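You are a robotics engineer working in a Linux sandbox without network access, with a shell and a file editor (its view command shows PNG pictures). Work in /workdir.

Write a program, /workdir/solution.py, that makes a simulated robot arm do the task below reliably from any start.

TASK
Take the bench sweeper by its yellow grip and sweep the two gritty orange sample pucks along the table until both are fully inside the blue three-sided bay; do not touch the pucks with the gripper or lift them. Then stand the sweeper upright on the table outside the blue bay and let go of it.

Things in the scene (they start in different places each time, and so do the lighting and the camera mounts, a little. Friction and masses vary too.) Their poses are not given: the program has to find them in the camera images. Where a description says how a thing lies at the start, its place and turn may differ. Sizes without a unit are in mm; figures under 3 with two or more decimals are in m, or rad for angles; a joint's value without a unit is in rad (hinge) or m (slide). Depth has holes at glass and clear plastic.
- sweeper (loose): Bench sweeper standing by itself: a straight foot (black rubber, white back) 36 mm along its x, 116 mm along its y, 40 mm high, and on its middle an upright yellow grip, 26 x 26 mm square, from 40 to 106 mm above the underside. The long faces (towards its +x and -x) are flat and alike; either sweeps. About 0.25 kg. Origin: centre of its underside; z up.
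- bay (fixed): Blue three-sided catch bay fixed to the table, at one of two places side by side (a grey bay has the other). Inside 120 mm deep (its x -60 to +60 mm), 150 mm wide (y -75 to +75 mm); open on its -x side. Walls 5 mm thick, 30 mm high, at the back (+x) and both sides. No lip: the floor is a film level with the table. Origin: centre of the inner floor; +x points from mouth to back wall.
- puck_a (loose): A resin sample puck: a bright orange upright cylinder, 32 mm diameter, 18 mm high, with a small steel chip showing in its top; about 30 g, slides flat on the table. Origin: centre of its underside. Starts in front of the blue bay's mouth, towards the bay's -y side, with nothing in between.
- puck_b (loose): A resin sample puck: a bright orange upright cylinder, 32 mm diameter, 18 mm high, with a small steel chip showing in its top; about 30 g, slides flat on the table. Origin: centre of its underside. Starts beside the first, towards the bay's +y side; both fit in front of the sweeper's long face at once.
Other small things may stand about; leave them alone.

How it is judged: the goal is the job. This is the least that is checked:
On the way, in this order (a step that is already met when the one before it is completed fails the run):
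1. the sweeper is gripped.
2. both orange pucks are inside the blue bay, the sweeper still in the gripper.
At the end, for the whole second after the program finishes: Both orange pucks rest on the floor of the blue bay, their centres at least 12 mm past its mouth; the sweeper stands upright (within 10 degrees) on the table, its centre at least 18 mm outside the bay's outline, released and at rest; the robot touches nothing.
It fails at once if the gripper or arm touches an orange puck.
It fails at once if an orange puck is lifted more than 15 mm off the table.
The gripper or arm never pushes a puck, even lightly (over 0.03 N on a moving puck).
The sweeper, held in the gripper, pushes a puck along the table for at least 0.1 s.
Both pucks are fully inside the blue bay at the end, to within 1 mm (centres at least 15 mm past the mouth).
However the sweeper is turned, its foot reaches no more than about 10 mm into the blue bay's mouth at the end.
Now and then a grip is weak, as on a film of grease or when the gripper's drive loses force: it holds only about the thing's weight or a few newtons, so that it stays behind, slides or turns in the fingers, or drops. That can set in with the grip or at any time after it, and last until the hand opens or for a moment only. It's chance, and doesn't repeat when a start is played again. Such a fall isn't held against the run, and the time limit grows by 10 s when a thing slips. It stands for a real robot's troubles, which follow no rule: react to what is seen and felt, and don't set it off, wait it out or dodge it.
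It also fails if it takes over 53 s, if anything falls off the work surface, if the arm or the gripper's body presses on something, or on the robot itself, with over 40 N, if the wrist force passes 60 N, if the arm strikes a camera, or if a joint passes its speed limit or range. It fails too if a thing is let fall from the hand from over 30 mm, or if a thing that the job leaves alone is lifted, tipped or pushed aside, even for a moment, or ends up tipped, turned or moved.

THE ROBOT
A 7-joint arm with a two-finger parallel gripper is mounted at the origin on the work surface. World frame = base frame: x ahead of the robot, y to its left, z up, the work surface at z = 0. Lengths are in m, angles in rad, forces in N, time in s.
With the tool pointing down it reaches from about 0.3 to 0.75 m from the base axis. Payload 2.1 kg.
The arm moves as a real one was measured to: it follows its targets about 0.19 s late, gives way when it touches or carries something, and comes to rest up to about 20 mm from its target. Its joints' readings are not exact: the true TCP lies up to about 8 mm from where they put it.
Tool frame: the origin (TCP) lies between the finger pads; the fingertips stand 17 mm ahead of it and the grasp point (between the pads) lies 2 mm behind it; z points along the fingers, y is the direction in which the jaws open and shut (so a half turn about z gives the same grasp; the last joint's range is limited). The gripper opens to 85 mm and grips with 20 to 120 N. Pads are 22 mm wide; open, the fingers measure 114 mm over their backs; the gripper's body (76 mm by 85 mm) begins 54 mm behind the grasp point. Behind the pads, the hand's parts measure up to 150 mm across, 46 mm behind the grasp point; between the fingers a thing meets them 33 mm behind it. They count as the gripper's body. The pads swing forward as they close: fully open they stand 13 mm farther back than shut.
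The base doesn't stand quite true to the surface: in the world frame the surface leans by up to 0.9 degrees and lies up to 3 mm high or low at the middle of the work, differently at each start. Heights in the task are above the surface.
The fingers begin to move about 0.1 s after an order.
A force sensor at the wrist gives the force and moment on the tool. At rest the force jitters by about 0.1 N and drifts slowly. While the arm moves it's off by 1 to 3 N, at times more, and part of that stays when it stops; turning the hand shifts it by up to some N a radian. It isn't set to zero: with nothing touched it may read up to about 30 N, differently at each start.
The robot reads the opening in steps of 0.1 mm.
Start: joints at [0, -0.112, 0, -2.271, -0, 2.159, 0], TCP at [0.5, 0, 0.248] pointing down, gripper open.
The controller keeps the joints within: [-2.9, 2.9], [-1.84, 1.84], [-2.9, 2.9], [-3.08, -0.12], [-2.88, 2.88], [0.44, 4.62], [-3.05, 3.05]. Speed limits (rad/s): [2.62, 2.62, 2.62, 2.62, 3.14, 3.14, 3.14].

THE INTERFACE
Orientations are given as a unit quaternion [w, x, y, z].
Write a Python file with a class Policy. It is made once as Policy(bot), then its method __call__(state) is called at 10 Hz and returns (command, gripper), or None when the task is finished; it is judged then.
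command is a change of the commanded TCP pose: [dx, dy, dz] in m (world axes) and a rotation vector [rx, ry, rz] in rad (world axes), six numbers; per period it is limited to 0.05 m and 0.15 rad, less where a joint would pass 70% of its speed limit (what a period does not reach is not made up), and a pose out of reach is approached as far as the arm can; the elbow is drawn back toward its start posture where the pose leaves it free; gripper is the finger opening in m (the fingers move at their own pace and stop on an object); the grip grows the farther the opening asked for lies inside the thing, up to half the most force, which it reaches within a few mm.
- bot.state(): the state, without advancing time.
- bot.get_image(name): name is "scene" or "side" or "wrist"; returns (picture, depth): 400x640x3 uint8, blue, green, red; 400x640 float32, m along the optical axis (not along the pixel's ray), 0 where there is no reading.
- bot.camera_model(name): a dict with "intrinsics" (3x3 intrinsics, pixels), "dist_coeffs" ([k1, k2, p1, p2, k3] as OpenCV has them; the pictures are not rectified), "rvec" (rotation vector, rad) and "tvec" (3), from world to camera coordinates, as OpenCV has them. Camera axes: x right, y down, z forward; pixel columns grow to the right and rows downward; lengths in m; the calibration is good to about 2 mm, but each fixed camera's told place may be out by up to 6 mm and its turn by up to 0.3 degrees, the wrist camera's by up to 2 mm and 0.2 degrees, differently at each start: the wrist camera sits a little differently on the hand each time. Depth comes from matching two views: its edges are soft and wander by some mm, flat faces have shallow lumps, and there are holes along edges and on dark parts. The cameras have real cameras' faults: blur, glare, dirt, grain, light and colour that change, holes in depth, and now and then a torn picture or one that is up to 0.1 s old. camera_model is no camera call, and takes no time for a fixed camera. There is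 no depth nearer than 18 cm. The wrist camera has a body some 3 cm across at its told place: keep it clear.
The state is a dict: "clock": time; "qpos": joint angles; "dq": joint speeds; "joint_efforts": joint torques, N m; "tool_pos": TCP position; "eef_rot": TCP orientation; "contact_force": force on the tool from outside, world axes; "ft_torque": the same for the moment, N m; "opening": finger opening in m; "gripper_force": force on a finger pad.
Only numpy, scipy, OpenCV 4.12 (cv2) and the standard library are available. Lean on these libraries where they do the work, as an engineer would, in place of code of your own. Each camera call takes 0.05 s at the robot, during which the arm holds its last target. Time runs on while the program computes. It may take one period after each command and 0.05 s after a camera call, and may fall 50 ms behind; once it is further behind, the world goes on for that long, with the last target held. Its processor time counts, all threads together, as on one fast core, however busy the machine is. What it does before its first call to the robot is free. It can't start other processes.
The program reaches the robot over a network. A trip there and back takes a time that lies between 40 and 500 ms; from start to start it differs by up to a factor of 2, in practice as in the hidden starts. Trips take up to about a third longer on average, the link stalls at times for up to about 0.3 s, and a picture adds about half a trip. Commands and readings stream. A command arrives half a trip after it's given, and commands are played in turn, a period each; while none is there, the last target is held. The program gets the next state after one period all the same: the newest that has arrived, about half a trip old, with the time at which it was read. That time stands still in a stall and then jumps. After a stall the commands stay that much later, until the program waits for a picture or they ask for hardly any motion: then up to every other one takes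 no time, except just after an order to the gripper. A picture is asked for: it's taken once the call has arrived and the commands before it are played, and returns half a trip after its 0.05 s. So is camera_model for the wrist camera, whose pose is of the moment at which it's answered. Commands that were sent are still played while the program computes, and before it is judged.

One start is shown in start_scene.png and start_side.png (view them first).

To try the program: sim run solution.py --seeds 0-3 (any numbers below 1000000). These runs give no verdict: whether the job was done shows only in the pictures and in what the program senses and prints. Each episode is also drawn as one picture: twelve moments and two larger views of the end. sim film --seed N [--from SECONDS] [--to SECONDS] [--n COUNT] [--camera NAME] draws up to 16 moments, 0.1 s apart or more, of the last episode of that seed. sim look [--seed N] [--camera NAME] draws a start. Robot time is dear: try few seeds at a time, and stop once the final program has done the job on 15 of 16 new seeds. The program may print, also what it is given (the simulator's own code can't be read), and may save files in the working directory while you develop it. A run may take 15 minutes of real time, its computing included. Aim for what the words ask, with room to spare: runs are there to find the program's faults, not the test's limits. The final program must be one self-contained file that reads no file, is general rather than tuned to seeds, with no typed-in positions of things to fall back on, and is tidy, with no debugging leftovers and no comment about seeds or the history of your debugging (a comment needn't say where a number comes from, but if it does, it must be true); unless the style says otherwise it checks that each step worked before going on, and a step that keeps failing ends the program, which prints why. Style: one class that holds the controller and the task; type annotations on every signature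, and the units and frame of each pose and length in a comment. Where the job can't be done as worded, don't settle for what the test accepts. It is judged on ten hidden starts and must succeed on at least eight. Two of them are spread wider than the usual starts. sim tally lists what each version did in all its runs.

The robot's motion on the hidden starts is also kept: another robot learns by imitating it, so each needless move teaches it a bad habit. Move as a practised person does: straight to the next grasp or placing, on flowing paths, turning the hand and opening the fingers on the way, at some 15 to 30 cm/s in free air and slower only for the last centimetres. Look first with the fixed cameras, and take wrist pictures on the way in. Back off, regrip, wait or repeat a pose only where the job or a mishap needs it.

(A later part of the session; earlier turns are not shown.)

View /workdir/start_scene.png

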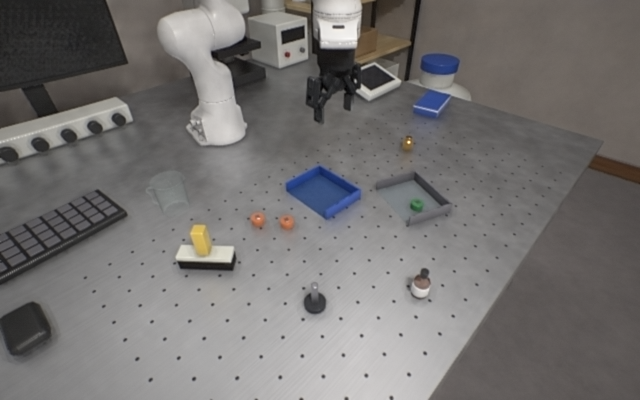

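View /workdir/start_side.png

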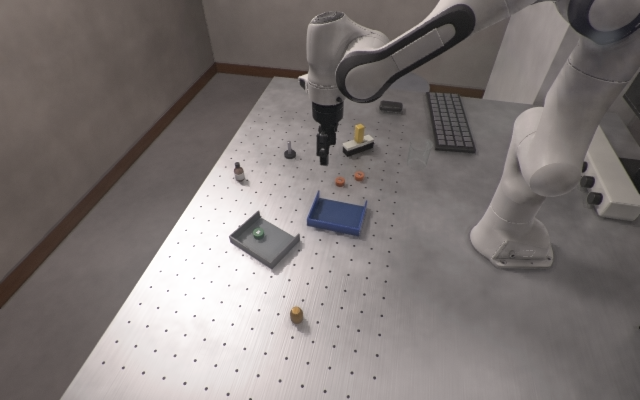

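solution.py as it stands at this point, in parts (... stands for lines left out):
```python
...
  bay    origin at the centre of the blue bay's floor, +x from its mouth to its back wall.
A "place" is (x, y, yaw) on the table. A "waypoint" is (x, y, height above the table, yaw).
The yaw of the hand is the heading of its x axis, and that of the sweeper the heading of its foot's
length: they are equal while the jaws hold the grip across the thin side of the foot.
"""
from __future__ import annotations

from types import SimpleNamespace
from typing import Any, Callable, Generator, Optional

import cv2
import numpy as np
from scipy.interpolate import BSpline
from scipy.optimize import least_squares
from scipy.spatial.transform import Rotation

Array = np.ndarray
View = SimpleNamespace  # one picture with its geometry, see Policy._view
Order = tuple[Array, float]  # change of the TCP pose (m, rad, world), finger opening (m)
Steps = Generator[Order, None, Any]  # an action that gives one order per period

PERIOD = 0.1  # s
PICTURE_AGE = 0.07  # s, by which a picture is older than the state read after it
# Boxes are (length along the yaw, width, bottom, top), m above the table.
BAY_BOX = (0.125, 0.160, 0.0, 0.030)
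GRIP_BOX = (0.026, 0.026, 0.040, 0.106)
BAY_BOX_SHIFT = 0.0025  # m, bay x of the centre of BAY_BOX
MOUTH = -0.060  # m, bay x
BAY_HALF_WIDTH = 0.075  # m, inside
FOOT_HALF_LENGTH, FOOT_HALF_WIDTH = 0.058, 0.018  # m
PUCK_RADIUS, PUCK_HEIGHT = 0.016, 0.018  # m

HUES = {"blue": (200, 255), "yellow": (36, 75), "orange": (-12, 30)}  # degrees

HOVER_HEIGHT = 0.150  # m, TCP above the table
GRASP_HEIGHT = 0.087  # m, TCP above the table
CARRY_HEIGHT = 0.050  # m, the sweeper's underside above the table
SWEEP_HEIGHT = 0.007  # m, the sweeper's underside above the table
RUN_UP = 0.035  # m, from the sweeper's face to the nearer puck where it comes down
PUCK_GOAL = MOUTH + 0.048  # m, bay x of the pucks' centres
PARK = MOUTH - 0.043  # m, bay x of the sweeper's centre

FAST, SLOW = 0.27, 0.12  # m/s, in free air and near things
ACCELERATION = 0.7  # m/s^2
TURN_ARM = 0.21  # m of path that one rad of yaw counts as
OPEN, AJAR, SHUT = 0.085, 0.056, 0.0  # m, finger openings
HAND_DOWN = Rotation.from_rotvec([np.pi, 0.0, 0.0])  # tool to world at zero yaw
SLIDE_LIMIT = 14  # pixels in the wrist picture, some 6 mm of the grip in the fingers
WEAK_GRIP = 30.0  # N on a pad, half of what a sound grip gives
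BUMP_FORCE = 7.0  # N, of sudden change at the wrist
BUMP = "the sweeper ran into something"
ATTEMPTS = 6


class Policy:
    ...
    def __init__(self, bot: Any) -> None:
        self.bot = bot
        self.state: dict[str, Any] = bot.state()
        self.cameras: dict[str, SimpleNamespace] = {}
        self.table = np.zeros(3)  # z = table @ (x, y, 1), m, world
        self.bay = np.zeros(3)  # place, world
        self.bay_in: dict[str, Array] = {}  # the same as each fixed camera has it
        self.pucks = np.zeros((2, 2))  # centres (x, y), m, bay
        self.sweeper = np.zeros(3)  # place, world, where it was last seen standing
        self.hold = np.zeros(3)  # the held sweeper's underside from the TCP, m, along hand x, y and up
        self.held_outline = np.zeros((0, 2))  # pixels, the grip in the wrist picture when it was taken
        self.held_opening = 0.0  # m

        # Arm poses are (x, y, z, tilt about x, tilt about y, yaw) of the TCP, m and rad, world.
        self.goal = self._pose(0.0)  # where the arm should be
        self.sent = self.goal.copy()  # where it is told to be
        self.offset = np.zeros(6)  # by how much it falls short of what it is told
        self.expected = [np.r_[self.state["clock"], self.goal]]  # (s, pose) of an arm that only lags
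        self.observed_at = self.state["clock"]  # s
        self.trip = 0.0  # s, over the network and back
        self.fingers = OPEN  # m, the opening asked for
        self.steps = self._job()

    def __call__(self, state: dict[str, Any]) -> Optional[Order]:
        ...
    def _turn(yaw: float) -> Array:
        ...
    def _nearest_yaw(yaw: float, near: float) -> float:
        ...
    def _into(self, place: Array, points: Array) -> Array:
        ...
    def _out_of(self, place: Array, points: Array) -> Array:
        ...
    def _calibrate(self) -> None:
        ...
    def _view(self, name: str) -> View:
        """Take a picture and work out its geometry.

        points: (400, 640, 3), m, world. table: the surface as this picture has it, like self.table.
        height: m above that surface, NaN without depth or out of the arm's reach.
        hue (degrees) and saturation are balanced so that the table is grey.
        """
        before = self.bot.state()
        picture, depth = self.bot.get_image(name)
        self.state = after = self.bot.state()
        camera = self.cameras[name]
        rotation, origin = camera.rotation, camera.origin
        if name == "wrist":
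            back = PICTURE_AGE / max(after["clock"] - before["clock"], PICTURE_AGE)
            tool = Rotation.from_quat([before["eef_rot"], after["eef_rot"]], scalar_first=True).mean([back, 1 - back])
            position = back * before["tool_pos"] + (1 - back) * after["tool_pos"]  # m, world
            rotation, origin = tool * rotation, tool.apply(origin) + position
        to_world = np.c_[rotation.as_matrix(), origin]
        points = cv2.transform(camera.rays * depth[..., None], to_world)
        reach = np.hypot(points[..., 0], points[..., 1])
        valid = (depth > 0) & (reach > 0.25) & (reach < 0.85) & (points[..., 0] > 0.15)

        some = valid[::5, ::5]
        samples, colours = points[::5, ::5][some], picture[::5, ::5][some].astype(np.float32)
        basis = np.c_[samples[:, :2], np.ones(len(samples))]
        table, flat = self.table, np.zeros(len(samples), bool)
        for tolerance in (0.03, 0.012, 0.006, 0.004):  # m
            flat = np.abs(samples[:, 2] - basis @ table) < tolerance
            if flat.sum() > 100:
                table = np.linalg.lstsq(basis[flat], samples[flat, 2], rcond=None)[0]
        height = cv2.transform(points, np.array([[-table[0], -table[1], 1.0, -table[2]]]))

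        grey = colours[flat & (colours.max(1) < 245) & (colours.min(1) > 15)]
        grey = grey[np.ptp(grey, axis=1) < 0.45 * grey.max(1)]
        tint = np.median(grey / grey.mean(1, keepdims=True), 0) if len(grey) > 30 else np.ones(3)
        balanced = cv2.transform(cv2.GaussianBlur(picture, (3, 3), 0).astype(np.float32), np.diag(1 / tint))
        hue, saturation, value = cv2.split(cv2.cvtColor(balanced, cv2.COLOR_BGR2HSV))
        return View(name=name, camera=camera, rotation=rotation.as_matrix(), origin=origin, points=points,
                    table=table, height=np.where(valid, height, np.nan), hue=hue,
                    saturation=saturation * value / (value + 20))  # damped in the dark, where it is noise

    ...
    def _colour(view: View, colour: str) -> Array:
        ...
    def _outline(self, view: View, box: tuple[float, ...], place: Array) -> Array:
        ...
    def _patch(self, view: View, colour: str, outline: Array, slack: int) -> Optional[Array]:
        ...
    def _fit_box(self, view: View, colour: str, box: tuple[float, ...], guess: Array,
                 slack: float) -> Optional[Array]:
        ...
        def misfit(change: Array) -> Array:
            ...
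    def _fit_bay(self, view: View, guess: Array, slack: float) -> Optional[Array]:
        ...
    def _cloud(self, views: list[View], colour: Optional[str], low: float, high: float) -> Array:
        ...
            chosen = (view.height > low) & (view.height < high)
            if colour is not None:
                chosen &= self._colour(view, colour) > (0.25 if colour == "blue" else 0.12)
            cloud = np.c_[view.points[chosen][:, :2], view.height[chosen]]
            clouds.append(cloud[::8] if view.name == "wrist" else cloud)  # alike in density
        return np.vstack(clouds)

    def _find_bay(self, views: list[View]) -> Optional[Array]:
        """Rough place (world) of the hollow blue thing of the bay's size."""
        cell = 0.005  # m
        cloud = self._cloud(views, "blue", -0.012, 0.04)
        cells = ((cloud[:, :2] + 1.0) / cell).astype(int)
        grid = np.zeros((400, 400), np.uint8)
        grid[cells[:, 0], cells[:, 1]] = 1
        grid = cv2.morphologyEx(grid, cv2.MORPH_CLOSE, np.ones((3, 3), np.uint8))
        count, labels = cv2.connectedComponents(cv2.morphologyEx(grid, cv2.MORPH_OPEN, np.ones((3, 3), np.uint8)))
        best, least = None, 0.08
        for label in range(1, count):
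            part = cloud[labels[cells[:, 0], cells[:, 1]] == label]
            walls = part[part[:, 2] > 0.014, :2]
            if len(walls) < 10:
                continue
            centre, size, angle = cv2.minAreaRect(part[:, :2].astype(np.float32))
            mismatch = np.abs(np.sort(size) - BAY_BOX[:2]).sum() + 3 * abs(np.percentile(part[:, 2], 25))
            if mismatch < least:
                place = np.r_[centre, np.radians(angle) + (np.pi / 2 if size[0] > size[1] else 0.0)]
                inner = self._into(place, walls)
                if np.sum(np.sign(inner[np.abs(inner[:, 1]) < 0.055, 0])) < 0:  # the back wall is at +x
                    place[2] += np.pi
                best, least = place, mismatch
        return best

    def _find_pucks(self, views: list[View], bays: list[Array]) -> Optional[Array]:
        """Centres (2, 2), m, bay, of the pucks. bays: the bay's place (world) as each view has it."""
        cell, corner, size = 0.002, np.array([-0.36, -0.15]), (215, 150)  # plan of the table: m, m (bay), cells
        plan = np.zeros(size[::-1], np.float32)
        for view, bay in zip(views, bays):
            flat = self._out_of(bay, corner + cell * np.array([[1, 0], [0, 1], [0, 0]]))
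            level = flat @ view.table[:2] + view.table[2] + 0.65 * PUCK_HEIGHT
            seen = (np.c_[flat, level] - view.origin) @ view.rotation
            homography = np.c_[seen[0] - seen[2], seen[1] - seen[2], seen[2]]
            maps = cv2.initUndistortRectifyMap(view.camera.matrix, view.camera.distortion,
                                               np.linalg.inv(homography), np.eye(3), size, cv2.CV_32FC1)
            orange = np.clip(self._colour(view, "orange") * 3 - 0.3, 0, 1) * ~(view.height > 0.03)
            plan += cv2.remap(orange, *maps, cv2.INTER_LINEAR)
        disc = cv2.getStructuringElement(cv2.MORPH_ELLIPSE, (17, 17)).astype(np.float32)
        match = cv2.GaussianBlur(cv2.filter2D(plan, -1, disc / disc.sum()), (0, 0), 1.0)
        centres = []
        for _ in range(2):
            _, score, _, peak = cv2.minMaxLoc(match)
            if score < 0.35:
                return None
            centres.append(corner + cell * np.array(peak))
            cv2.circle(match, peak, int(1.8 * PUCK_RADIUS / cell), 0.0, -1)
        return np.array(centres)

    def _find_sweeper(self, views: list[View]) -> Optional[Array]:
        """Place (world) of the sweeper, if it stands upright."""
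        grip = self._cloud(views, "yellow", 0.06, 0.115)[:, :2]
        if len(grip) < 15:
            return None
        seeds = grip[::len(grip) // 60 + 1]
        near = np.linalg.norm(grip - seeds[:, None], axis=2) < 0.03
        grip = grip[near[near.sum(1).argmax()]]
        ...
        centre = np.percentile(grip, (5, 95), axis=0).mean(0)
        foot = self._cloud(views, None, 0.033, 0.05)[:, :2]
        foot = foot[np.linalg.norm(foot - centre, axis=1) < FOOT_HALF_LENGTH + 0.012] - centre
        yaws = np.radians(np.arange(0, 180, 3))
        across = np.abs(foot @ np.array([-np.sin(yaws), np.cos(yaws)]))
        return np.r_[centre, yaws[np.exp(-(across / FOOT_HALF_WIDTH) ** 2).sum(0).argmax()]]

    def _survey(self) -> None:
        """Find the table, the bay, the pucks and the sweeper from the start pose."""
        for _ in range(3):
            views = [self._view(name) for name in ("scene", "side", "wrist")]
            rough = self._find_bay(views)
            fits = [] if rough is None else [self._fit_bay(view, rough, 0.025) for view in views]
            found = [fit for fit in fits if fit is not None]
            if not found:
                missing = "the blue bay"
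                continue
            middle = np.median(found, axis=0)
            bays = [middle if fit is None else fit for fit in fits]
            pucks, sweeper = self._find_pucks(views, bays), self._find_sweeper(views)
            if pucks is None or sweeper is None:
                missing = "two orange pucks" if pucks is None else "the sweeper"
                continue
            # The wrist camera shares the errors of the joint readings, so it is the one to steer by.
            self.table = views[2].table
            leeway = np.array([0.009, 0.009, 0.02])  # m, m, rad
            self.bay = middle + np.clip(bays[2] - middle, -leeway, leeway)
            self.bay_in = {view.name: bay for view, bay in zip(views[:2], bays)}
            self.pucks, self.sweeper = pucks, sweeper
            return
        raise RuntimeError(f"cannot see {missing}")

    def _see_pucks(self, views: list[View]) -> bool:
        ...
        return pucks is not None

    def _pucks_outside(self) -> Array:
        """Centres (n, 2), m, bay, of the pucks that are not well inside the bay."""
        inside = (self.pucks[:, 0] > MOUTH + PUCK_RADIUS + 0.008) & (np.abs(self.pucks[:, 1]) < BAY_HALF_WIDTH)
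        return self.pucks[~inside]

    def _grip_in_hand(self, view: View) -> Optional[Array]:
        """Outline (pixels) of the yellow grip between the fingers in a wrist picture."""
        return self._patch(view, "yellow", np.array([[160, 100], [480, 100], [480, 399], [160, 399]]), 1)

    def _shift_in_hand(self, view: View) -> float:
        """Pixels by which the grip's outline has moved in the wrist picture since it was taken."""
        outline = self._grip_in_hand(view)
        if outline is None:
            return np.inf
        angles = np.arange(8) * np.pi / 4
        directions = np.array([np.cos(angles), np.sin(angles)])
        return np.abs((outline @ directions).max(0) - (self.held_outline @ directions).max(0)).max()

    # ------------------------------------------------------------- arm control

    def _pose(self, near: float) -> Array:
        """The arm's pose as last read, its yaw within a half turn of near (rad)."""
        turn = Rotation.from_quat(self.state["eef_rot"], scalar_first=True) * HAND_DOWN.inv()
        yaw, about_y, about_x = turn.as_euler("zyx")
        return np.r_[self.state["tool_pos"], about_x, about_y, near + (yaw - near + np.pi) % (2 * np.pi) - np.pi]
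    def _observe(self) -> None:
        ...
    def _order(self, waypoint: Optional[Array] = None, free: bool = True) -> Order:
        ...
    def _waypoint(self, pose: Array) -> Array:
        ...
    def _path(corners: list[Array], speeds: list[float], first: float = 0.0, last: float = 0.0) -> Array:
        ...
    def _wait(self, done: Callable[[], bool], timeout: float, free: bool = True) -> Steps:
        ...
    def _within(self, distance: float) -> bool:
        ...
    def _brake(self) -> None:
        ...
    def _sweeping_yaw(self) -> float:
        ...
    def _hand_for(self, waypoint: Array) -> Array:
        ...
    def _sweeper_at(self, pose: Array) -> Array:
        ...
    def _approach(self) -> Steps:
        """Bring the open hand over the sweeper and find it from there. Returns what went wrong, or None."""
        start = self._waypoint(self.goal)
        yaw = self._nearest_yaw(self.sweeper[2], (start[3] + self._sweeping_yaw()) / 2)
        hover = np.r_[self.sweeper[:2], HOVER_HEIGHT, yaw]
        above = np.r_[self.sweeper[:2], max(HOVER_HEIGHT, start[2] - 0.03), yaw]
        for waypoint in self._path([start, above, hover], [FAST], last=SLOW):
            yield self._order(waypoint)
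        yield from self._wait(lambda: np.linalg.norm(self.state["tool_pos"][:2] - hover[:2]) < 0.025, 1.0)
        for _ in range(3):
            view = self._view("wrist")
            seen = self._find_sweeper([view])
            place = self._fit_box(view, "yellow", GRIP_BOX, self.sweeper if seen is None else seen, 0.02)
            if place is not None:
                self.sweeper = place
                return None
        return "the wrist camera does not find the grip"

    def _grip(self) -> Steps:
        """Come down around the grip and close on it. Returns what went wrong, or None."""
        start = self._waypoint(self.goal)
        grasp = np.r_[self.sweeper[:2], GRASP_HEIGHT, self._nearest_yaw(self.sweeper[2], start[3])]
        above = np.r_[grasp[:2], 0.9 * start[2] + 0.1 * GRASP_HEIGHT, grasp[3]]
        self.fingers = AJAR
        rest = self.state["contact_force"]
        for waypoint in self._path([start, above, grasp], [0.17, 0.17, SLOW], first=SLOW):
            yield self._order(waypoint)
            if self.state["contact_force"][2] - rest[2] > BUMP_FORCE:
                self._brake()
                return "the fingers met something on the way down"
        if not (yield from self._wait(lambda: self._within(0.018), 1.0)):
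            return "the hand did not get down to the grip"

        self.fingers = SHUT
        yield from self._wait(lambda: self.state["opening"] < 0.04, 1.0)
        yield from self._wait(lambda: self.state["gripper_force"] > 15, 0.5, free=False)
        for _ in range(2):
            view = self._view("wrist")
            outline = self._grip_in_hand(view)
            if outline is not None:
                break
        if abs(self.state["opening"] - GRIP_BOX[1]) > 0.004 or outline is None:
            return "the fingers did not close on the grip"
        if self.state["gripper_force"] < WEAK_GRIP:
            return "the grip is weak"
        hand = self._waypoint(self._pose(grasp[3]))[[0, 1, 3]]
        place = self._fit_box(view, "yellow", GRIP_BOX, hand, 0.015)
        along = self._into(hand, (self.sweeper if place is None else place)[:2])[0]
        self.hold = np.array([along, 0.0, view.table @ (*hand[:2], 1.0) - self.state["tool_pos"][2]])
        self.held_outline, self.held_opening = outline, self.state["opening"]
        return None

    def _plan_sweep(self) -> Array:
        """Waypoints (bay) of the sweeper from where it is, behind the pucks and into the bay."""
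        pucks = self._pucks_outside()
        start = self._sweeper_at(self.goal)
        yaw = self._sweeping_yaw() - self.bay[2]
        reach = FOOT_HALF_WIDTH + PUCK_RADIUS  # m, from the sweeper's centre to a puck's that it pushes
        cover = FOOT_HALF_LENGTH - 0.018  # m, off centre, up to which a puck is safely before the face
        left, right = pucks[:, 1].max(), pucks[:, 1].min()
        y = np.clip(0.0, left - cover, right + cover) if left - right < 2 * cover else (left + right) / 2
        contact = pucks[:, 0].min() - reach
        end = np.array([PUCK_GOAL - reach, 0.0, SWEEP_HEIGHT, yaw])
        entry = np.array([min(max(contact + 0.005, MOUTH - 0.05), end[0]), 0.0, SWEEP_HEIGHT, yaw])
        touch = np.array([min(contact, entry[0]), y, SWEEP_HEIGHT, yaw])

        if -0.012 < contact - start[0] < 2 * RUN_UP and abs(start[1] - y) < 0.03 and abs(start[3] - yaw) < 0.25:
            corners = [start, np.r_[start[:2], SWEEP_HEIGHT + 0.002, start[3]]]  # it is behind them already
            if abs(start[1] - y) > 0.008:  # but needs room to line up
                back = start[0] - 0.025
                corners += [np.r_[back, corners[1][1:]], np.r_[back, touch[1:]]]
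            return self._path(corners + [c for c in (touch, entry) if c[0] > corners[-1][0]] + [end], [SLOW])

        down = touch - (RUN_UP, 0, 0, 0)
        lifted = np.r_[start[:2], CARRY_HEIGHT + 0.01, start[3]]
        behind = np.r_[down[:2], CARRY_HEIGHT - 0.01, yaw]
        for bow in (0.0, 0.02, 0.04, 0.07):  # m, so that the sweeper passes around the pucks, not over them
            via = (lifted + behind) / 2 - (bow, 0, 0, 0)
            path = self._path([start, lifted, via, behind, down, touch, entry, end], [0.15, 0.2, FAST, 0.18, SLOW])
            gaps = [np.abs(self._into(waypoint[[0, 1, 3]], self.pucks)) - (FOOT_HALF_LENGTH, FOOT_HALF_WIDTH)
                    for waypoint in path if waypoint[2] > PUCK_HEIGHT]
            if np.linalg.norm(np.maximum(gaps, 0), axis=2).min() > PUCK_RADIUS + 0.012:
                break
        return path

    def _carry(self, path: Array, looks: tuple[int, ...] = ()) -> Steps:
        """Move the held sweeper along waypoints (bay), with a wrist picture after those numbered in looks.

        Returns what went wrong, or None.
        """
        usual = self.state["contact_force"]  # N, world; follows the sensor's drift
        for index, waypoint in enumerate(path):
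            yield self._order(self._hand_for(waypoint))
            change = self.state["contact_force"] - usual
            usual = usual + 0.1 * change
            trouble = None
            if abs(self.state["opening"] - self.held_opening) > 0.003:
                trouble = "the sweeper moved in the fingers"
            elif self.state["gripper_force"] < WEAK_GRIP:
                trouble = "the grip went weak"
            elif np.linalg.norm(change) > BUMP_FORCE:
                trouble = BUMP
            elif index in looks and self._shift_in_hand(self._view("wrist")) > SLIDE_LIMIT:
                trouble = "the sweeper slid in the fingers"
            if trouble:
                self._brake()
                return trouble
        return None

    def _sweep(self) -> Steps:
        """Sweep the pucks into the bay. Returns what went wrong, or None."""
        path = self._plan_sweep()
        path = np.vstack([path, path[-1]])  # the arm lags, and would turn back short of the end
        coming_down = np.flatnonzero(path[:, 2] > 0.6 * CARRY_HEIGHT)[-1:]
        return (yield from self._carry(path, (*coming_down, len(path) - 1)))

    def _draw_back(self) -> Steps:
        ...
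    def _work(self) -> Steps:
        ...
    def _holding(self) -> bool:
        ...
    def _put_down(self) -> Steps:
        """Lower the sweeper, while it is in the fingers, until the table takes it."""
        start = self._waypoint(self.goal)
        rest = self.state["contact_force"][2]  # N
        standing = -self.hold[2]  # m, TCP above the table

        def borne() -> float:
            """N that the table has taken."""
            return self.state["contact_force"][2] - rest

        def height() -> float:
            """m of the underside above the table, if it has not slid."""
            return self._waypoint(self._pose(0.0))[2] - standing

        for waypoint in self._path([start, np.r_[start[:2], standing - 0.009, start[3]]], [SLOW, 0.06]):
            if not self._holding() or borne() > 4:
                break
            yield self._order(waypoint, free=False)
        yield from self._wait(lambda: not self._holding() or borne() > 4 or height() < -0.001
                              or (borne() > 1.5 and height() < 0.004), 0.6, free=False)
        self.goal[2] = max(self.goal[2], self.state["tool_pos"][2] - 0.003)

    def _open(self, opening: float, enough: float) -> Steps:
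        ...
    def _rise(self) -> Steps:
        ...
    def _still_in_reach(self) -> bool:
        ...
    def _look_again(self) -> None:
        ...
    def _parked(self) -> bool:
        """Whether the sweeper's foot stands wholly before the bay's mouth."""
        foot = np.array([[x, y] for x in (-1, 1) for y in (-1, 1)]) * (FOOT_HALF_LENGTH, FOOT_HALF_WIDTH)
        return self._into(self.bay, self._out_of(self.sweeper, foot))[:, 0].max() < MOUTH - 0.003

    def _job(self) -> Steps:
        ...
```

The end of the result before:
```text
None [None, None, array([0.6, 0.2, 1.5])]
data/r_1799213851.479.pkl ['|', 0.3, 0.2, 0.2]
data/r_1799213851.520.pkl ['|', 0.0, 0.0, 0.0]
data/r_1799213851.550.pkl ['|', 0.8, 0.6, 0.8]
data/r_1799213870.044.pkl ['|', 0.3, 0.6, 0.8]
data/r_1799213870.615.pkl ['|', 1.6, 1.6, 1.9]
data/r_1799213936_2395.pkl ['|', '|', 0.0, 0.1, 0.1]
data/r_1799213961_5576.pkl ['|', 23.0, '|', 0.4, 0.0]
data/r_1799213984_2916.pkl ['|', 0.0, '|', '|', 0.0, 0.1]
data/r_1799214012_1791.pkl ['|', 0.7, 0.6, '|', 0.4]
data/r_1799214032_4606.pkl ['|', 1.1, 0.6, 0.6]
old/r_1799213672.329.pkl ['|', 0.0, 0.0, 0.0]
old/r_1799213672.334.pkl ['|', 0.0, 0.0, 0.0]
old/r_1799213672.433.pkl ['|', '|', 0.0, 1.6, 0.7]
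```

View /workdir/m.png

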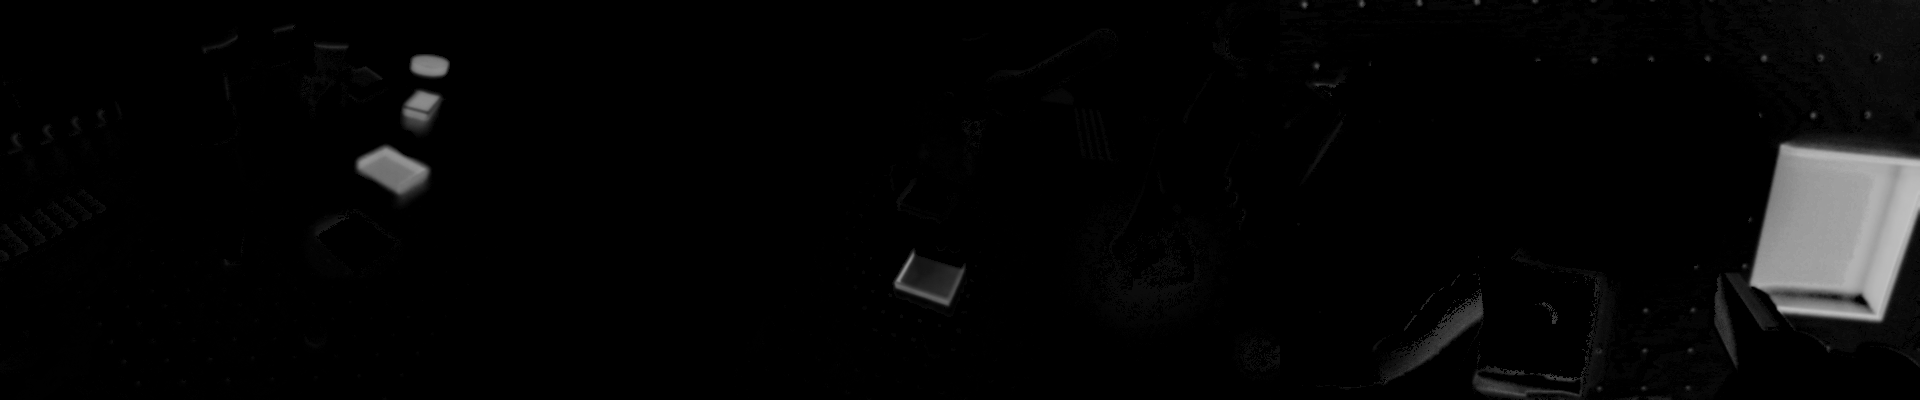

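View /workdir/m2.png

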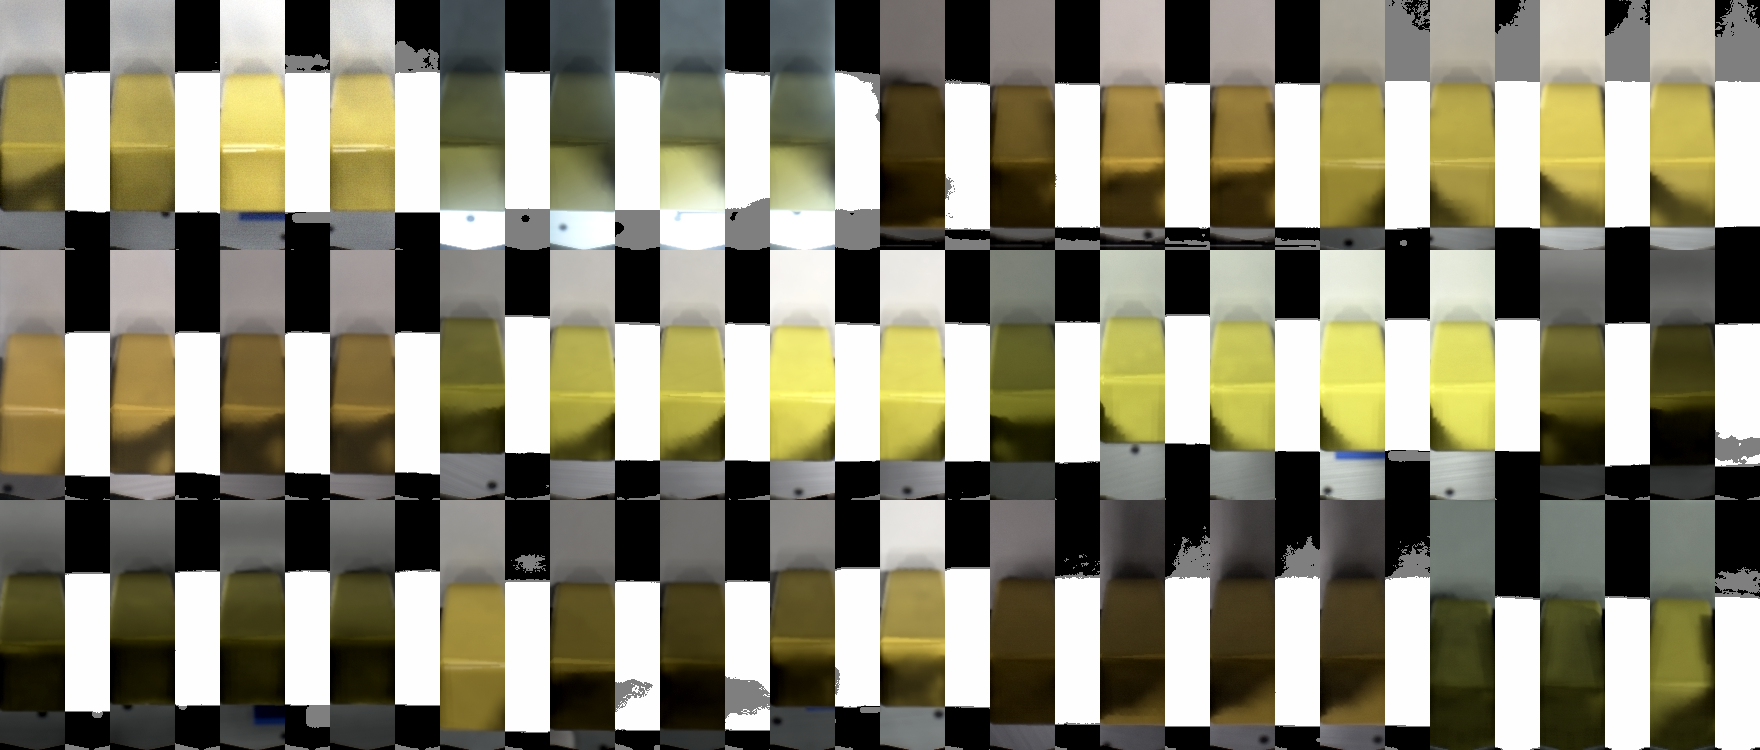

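```bash
cd /workdir; cat > off4.py <<'E'
import pickle,glob,time,numpy as np,cv2,solution as S,sys
np.set_printoptions(precision=1,suppress=True,linewidth=200)
def starts():
  for f in sorted(glob.glob('data/p_*')+glob.glob('data/r_*')):
    d=pickle.load(open(f,'rb'))
    if 'pics' in d: d=dict(st=d['st0'],**{n:(im,d['models'][n]) for n,im,_ in d['pics'][:3]})
    class B2:
        def state(s): return d['st']
        def get_image(s,n): return d[n][0]
        def camera_model(s,n): return d[n][1]
    p=S.Policy(B2());p._calibrate();yield f,d,p
if __name__=='__main__':
  T=[];O=[]
  for f,d,p in starts():
    V=[p._view(n) for n in ('scene','side','wrist')]
    g=np.zeros((160,200,3),'u1');o=np.zeros((200,300,3),'u1')
    for k,v in enumerate(V):
        c=p._cloud([v],'blue',-.012,.04);i=((c[:,:2]-(.1,-.2))/.005).astype(int);i=i[((i>=0)&(i<(160,200))).all(1)];g[i[:,0],i[:,1],k]=255
        c=p._cloud([v],None,.018,.12);i=((c[:,:2]-(.25,-.5))/.003).astype(int);i=i[((i>=0)&(i<(200,300))).all(1)];o[i[:,0],i[:,1],k]=255
    T.append(g);O.append(o)
  cv2.imwrite('m.png',np.vstack([np.hstack(T[i:i+7]) for i in (0,7,14)]));cv2.imwrite('m2.png',np.vstack([np.hstack(O[i:i+5]) for i in (0,5,10,15)]))
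E
python3 off4.py
```

View /workdir/m.png

View /workdir/m2.png

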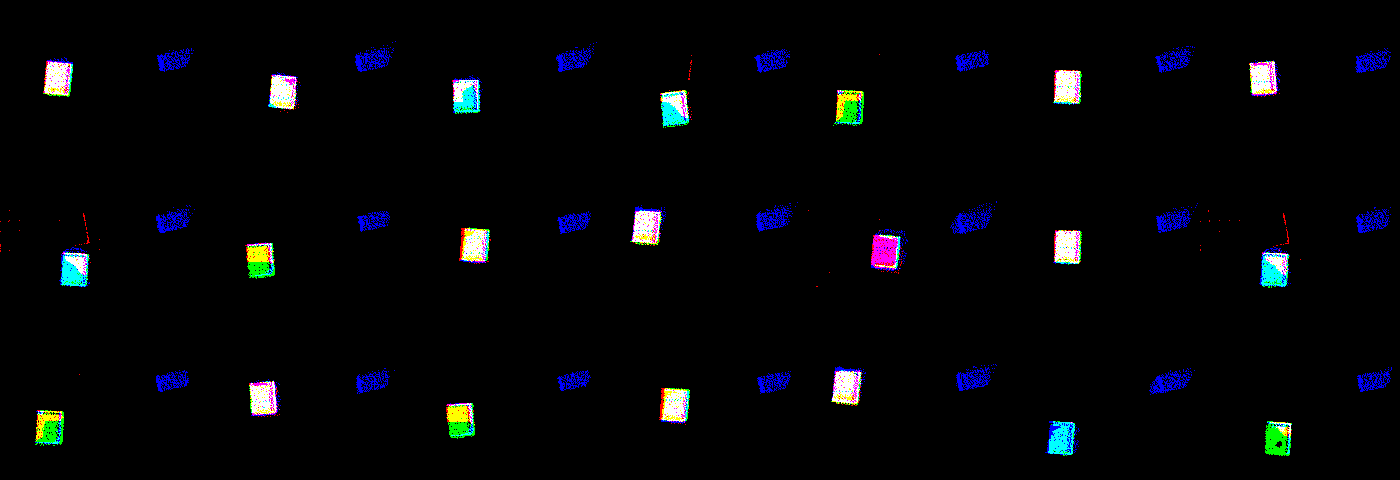

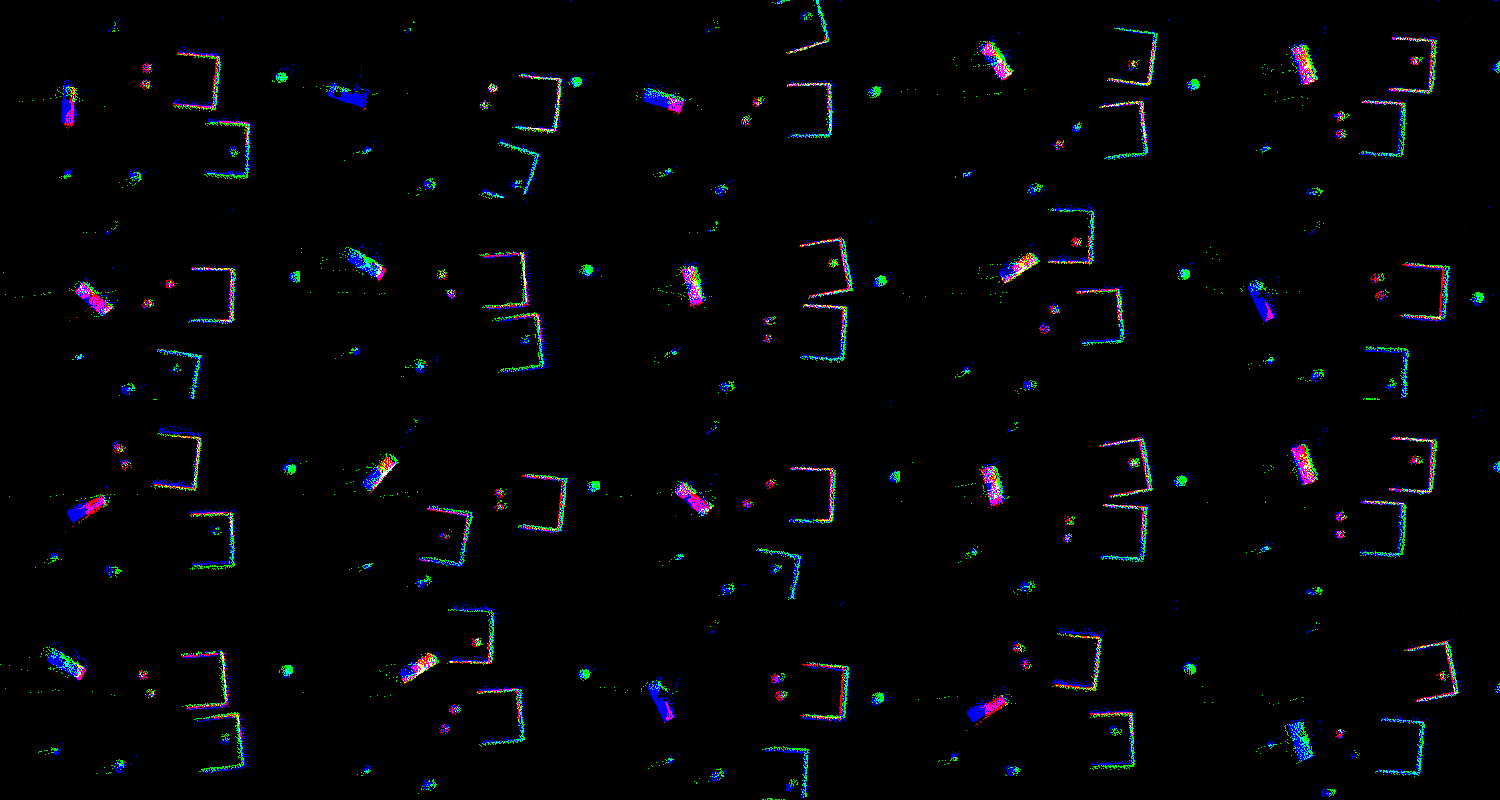

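```bash
cd /workdir; python3 - <<'E'
s=open('solution.py').read()
def rep(a,b):
    global s
    assert s.count(a)==1,a
    s=s.replace(a,b)
def between(a,b,new):
    global s
    i=s.index(a);j=s.index(b,i);s=s[:i]+new+s[j:]
rep('"yellow": (36, 75), "orange": (-12, 30)','"yellow": (32, 78), "orange": (-12, 29)')
rep("from scipy.spatial.transform","from scipy.spatial import cKDTree\nfrom scipy.spatial.transform")
between("    def _find_bay(","        disc = cv2.getStr",'''    def _find_bay(self, views: list[View]) -> Optional[Array]:
        """Rough place (world) at which blue walls make the bay's U."""
        cell, corner = 0.008, np.array([0.0, -0.96])  # plan of the table: m, m (world)
        cells = np.round((self._cloud(views, "blue", 0.012, 0.04)[:, :2] - corner) / cell).astype(int)
        plan = np.zeros((240, 120), np.float32)
        plan[cells[:, 1], cells[:, 0]] = 1
        steps = np.arange(-14, 15) * cell
        patch = np.stack(np.meshgrid(steps, steps), -1)
        best, most = None, 0.3
        for yaw in np.radians(np.arange(0, 360, 10)):
            x, y = np.moveaxis(patch @ self._turn(yaw), -1, 0)
            beyond = np.maximum(x - BAY_BOX[0] / 2, np.abs(y) - BAY_BOX[1] / 2)  # m outside the walls
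            walls = (np.abs(beyond + 0.002) < 0.007) & (x > MOUTH)
            floor = (beyond < -0.02) & (x > MOUTH)
            _, score, _, peak = cv2.minMaxLoc(cv2.filter2D(plan, -1, walls / walls.sum() - floor / floor.sum()))
            if score > most:
                best, most = np.r_[corner + cell * np.array(peak), yaw], score
        return best

    def _from_above(self, view: View, image: Array, bay: Array, height: float, corner: Array, cell: float,
                    size: tuple[int, int]) -> Array:
        """A view's image laid on a level at a height (m). Columns run along bay x and rows along bay y.

        bay: its place (world). corner: (x, y) of the first cell, m, bay. cell: m. size: columns, rows.
        """
        flat = self._out_of(bay, corner + cell * np.array([[1, 0], [0, 1], [0, 0]]))
        seen = (np.c_[flat, flat @ view.table[:2] + view.table[2] + height] - view.origin) @ view.rotation
        homography = np.c_[seen[0] - seen[2], seen[1] - seen[2], seen[2]]
        maps = cv2.initUndistortRectifyMap(view.camera.matrix, view.camera.distortion,
                                           np.linalg.inv(homography), np.eye(3), size, cv2.CV_32FC1)
        return cv2.remap(image, *maps, cv2.INTER_LINEAR)

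    def _sight_wall(self, view: View) -> None:
        """Correct the bay's sideways place by the outer edge of the wall that the wrist camera heads for."""
        side = np.sign(self._into(self.bay, view.origin[:2])[1])
        expected = side * BAY_BOX[1] / 2  # m, bay y
        plan = self._from_above(view, self._colour(view, "blue"), self.bay, BAY_BOX[3],
                                np.array([MOUTH + 0.012, expected - 0.03]), 0.001, (30, 61))
        profile = plan.mean(1)
        fall = side * (profile[:-4] - profile[4:])
        if fall.max() > 0.12:
            error = 0.001 * (fall.argmax() + 2) - 0.03  # m, bay y
            self.bay = np.r_[self._out_of(self.bay, np.array([0.0, error])), self.bay[2]]

    def _find_pucks(self, views: list[View], bays: list[Array]) -> Optional[Array]:
        """Centres (2, 2), m, bay, of the pucks. bays: the bay's place (world) as each view has it."""
        cell, corner, size = 0.002, np.array([-0.36, -0.12]), (210, 120)  # plan of the table: m, m (bay), cells
        plan = np.zeros(size[::-1], np.float32)
        for view, bay in zip(views, bays):
            orange = np.clip(self._colour(view, "orange") * 3 - 0.3, 0, 1) * ~(view.height > 0.03)
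            plan += self._from_above(view, orange, bay, 0.65 * PUCK_HEIGHT, corner, cell, size)
''')
between("    def _grip_in_hand(","    # ------------------------------------------------------------- arm control",'''    def _grip_in_hand(self, view: View) -> Array:
        """The strip between the fingers in a wrist picture: 1 grip, -1 not grip, 0 too dark to tell."""
        strip = np.s_[150:, 300:345]
        other = (view.saturation[strip] < 0.1) | (view.hue[strip] > 120)
        return (self._colour(view, "yellow")[strip] > 0.2).astype(int) - (other & (view.value[strip] > 35))

    def _shift_in_hand(self, view: View) -> float:
        """Pixels by which the two ends of the grip's image have moved, together, since it was gripped."""
        return np.sum(self._grip_in_hand(view) * self.held_strip < 0) / self.held_strip.shape[1]

''')
rep("np.nan), hue=hue,","np.nan), hue=hue, value=value,")
rep("hue (degrees) and saturation are","hue (degrees), saturation and value are")
rep("self.held_outline = np.zeros((0, 2))  # pixels, the grip in the wrist picture when it was taken","self.held_strip = np.zeros((0, 0))  # the wrist camera's sight of the grip when it was gripped")
rep("SLIDE_LIMIT = 14  # pixels in the wrist picture, some 6 mm","SLIDE_LIMIT = 13  # pixels in the wrist picture, some 5 mm")
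between("        for _ in range(2):\n            view = self._view(\"wrist\")\n            outline","            return \"the fingers did not",'''        view = self._view("wrist")
        strip = self._grip_in_hand(view)
        if abs(self.state["opening"] - GRIP_BOX[1]) > 0.004 or np.mean(strip > 0) < 0.05:
''')
rep("self.held_outline, self.held_opening = outline,","self.held_strip, self.held_opening = strip,")
# obstacles
rep("""        self.hold = np.zeros(3)""","""        self.obstacles = np.zeros((0, 3))  # points (x, y, height), m, world, of the other things
        self.hold = np.zeros(3)""")
rep("""            self.pucks, self.sweeper = pucks, sweeper
""","""            self.pucks, self.sweeper = pucks, sweeper
            self.obstacles = self._find_obstacles(views)
""")
rep("""    def _survey(self)""","""    def _find_obstacles(self, views: list[View]) -> Array:
        \"\"\"Points (x, y, height), m, world, of what stands on the table besides the sweeper and the pucks.\"\"\"
        cloud = self._cloud(views, None, 0.015, 0.14)
        mine = (np.abs(self._into(self.sweeper, cloud[:, :2])) < FOOT + 0.022).all(1)
        mine |= cKDTree(self.pucks).query(self._into(self.bay, cloud[:, :2]))[0] < PUCK_RADIUS + 0.015
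        cloud = cloud[~mine]
        cloud = cloud[cKDTree(cloud).query(cloud, k=[6])[0][:, 0] < 0.008]  # drops stray depth readings
        return np.unique(np.round(cloud / 0.01), axis=0) * 0.01

    def _survey(self)""")
rep("PUCK_RADIUS, PUCK_HEIGHT =","FOOT = np.array([FOOT_HALF_LENGTH, FOOT_HALF_WIDTH])\nPUCK_RADIUS, PUCK_HEIGHT =")
rep("for y in (-1, 1)]) * (FOOT_HALF_LENGTH, FOOT_HALF_WIDTH)","for y in (-1, 1)]) * FOOT")
between("        lifted = np.r_[start[:2], CARRY_HEIGHT + 0.01","    def _carry(",'''        bows = [(0.0, 0.0), (-0.025, 0.0), (0.0, 0.04), (0.0, -0.04), (0.03, 0.0), (-0.05, 0.0), (-0.08, 0.0)]  # m, bay
        best, least = None, np.inf
        for height, bow in product((CARRY_HEIGHT, 2 * CARRY_HEIGHT), bows):
            lifted = np.r_[start[:2], height + 0.01, start[3]]
            behind = np.r_[down[:2], height - 0.01, yaw]
            via = (lifted + behind) / 2 + (*bow, 0, 0)
            path = self._path([start, lifted, via, behind, down, touch, entry, end], [0.15, 0.2, FAST, 0.18, SLOW])
            crowding = self._crowding(path[path[:, 2] > SWEEP_HEIGHT + 0.005])
            cost = crowding + 0.1 * np.hypot(*bow) + 0.3 * height  # m
            if cost < least:
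                best, least = path, cost
            if crowding == 0:
                break
        return best

    def _crowding(self, path: Array) -> float:
        """How far (m, weighted) the foot, carried along waypoints (bay), lacks room; 0 if it has enough.

        Passing over a thing counts too, though less: a sweeper that slips would land on it.
        """
        things = np.c_[self._into(self.bay, self.obstacles[:, :2]), self.obstacles[:, 2]]
        things = things[cKDTree(path[:, :2]).query(things[:, :2])[0] < 0.085]
        radii = np.r_[np.zeros(len(things)), PUCK_RADIUS, PUCK_RADIUS]
        things = np.vstack([things, np.c_[self.pucks, [PUCK_HEIGHT] * 2]])
        beside = np.array([np.linalg.norm(np.maximum(np.abs(self._into(place, things[:, :2])) - FOOT, 0), axis=1)
                           for place in path[:, [0, 1, 3]]]) - radii
        over = path[:, 2:3] - things[:, 2]
        return max(0.0, 0.012 - beside.min()) + 10 * max(0.0, 0.015 - np.maximum(beside, over).min())

''')
rep("from types import","from itertools import product\nfrom types import")
rep('''looks: tuple[int, ...] = ()) -> Steps:
        """Move the held sweeper along waypoints (bay), with a wrist picture after those numbered in looks.

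        Returns''','''looks: tuple[int, ...] = (), sighting: int = -1) -> Steps:
        """Move the held sweeper along waypoints (bay), and check the grip all the way.

        After the waypoints numbered in looks it is checked by eye; at sighting, the bay's wall too.
        Returns''')
rep('''            elif index in looks and self._shift_in_hand(self._view("wrist")) > SLIDE_LIMIT:
                trouble = "the sweeper slid in the fingers"
''','''            elif index in (*looks, sighting):
                view = self._view("wrist")
                if index == sighting:
                    self._sight_wall(view)
                if self._shift_in_hand(view) > SLIDE_LIMIT:
                    trouble = "the sweeper slid in the fingers"
''')
rep('''        return (yield from self._carry(path, (*coming_down, len(path) - 1)))''','''        before_mouth = np.flatnonzero(path[:, 0] < MOUTH - 0.068)
        sighting = before_mouth[-1] if len(before_mouth) else -1
        return (yield from self._carry(path, (*coming_down, len(path) - 1), sighting))''')
rep("start[3]]], [SLOW, 0.06])","start[3]]], [0.09, 0.04])")
open('solution.py','w').write(s)
open('devtail.py','a').write('''    def _sight_wall(s,v):
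        b=s.bay.copy(); super()._sight_wall(v); s.P('wall at',s._into(b,s.state['tool_pos'][:2])*1e3,'moved',s._into(b,s.bay[:2])*1e3)
    def _crowding(s,p):
        r=super()._crowding(p)
        if r>0: s.cr=getattr(s,'cr',[])+[round(r*1e3,1)]
        return r
    def _plan_sweep(s):
        s.cr=[]; r=super()._plan_sweep()
        if s.cr: s.P('crowding',np.array(s.cr),'h',round(r[:,2].max(),3))
        return r
''')
E
cat > off5.py <<'E'
from off4 import *
U=np.array([1e3,1e3,57.3])
for f,d,p in starts():
    V=[p._view(n) for n in ('scene','side','wrist')]
    t=time.process_time();b=p._find_bay(V);t1=time.process_time()-t
    F=[p._fit_bay(v,b,.025) for v in V]
    t=time.process_time();p._survey();t2=time.process_time()-t
    y=p._nearest_yaw(p.sweeper[2],p._sweeping_yaw()/2);p.hold=np.array([0,0,-.085]);p.goal=np.r_[p.sweeper[:2],.085+p.table@(*p.sweeper[:2],1),0,0,y]
    cr=[];o=p._crowding;p._crowding=lambda q:(cr.append(o(q)),cr[-1])[1]
    t=time.process_time();path=p._plan_sweep();t3=time.process_time()-t
    print(f[-12:],b*U,[None if x is None else np.round((x-p.bay)*U).astype(int).tolist() for x in F],p.pucks.ravel()*1e3,np.array([t1,t2,t3])*1e3,np.array(cr)*1e3)
E
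python3 off5.py
```

```text
3227.608.pkl [488.  88.  80.] [[-6, 5, -1], [4, 11, -1], [0, 0, 0]] [-148.  -24. -148.   24.] [ 66.1 158.1   1.2] [0.]
3227.646.pkl [552. 216.  90.] [[-3, -1, 0], [-3, 2, -2], [0, 0, 0]] [-158.  -20. -138.   32.] [ 62.8 160.2   1.4] [0.]
3227.652.pkl [576. 128.  90.] [[-2, 2, 0], [0, 10, 0], [0, 0, 0]] [-192.  -26. -154.   30.] [ 64.3 152.4   1.3] [0.]
3227.665.pkl [640. 168. 100.] [[2, -1, 0], [0, 3, -1], [0, 0, 0]] [-138.   24. -198.  -22.] [ 63.1 158.6   1.2] [0.]
3232.282.pkl [632.  40.  90.] [[-1, -2, 1], [0, 10, -1], [0, 0, 0]] [-124.   30. -122.  -24.] [ 60.3 152.7   1. ] [0.]
3232.425.pkl [536. 136.  90.] [[0, 1, -1], [-1, 7, -2], [0, 0, 0]] [-192.  -32. -122.   30.] [ 63.8 156.6   1.2] [0.]
3233.661.pkl [488. 112.  90.] [[1, 2, 0], [-6, 3, -4], [0, 0, 0]] [-164.  -30. -188.   26.] [ 68.4 160.1   1.2] [0.]
3233.832.pkl [648. 168.  90.] [[2, -2, -1], [4, 3, -2], [0, 0, 1]] [-166.   24. -164.  -28.] [ 68.1 162.9   1.2] [0.]
3237.332.pkl [600.  96.  90.] [[-6, 5, 0], [1, 10, 0], [0, 0, 0]] [-136.   32. -168.  -26.] [ 72.2 155.    1.3] [0.]
3237.627.pkl [528. 168.  80.] [[6, 9, -1], [-4, 13, -1], [0, -1, 0]] [-124.  -22. -140.   30.] [ 63.7 153.9   1.2] [0.]
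3238.760.pkl [432.  32.  80.] [[-8, -2, 0], [2, 8, -3], [0, 0, 0]] [-152.  -28. -180.   20.] [ 68.5 166.8   1.3] [0.]
4067.637.pkl [560. 232.  80.] [[1, 5, 0], [-4, 10, -1], [0, 0, 0]] [-126.   18. -124.  -20.] [ 67.6 168.8  12. ] [162. 162. 162. 162. 162. 162. 162. 162. 162. 162. 162. 162. 162. 162.]
3851.479.pkl [536. 136.  90.] [[1, 1, -1], [0, 6, -1], [0, 0, 0]] [-192.  -32. -122.   30.] [ 65.7 156.    1.1] [0.]
3851.520.pkl [648. 168.  90.] [[2, -3, -1], [4, 3, -2], [0, 0, 0]] [-166.   26. -164.  -28.] [ 66.2 164.2   1.2] [0.]
3851.550.pkl [632.  40.  90.] [[-1, -1, 1], [0, 10, -1], [0, 0, 0]] [-124.   32. -122.  -22.] [ 67.6 165.8   1.2] [0.]
3870.044.pkl [496. 112.  90.] [[2, 2, 0], [-5, 2, -3], [0, 0, 0]] [-164.  -30. -188.   28.] [ 70.4 157.6   1.2] [0.]
3870.615.pkl [600.  96.  90.] [[-5, 5, 0], [1, 10, 0], [0, 0, 0]] [-136.   32. -166.  -24.] [ 63.7 155.2   1.1] [0.]
936_2395.pkl [528. 168.  90.] [[6, 9, -1], [-4, 12, -1], [0, -1, 0]] [-124.  -22. -140.   30.] [ 63.1 157.5   1.1] [0.]
961_5576.pkl [424.  32.  80.] [[-8, -2, 0], [2, 7, -1], [0, 0, 0]] [-180.   20. -152.  -28.] [ 65.7 168.5   1.2] [0.]
984_2916.pkl [688.  96.  90.] [[9, 9, 0], [11, 14, 0], [-4, -7, 0]] [-130.  -32. -178.   22.] [ 67.5 168.5   1.1] [0.]
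012_1791.pkl [696. 184.  90.] [[0, -1, 0], [0, 1, 0], None] [-168.   30. -124.  -26.] [ 66.8 158.3   1.3] [0.]
032_4606.pkl [576.  24. 100.] [[-6, 4, 0], [-3, 7, -1], [0, 0, 0]] [-144.   24. -160.  -24.] [ 67.2 160.    1.2] [0.]
```

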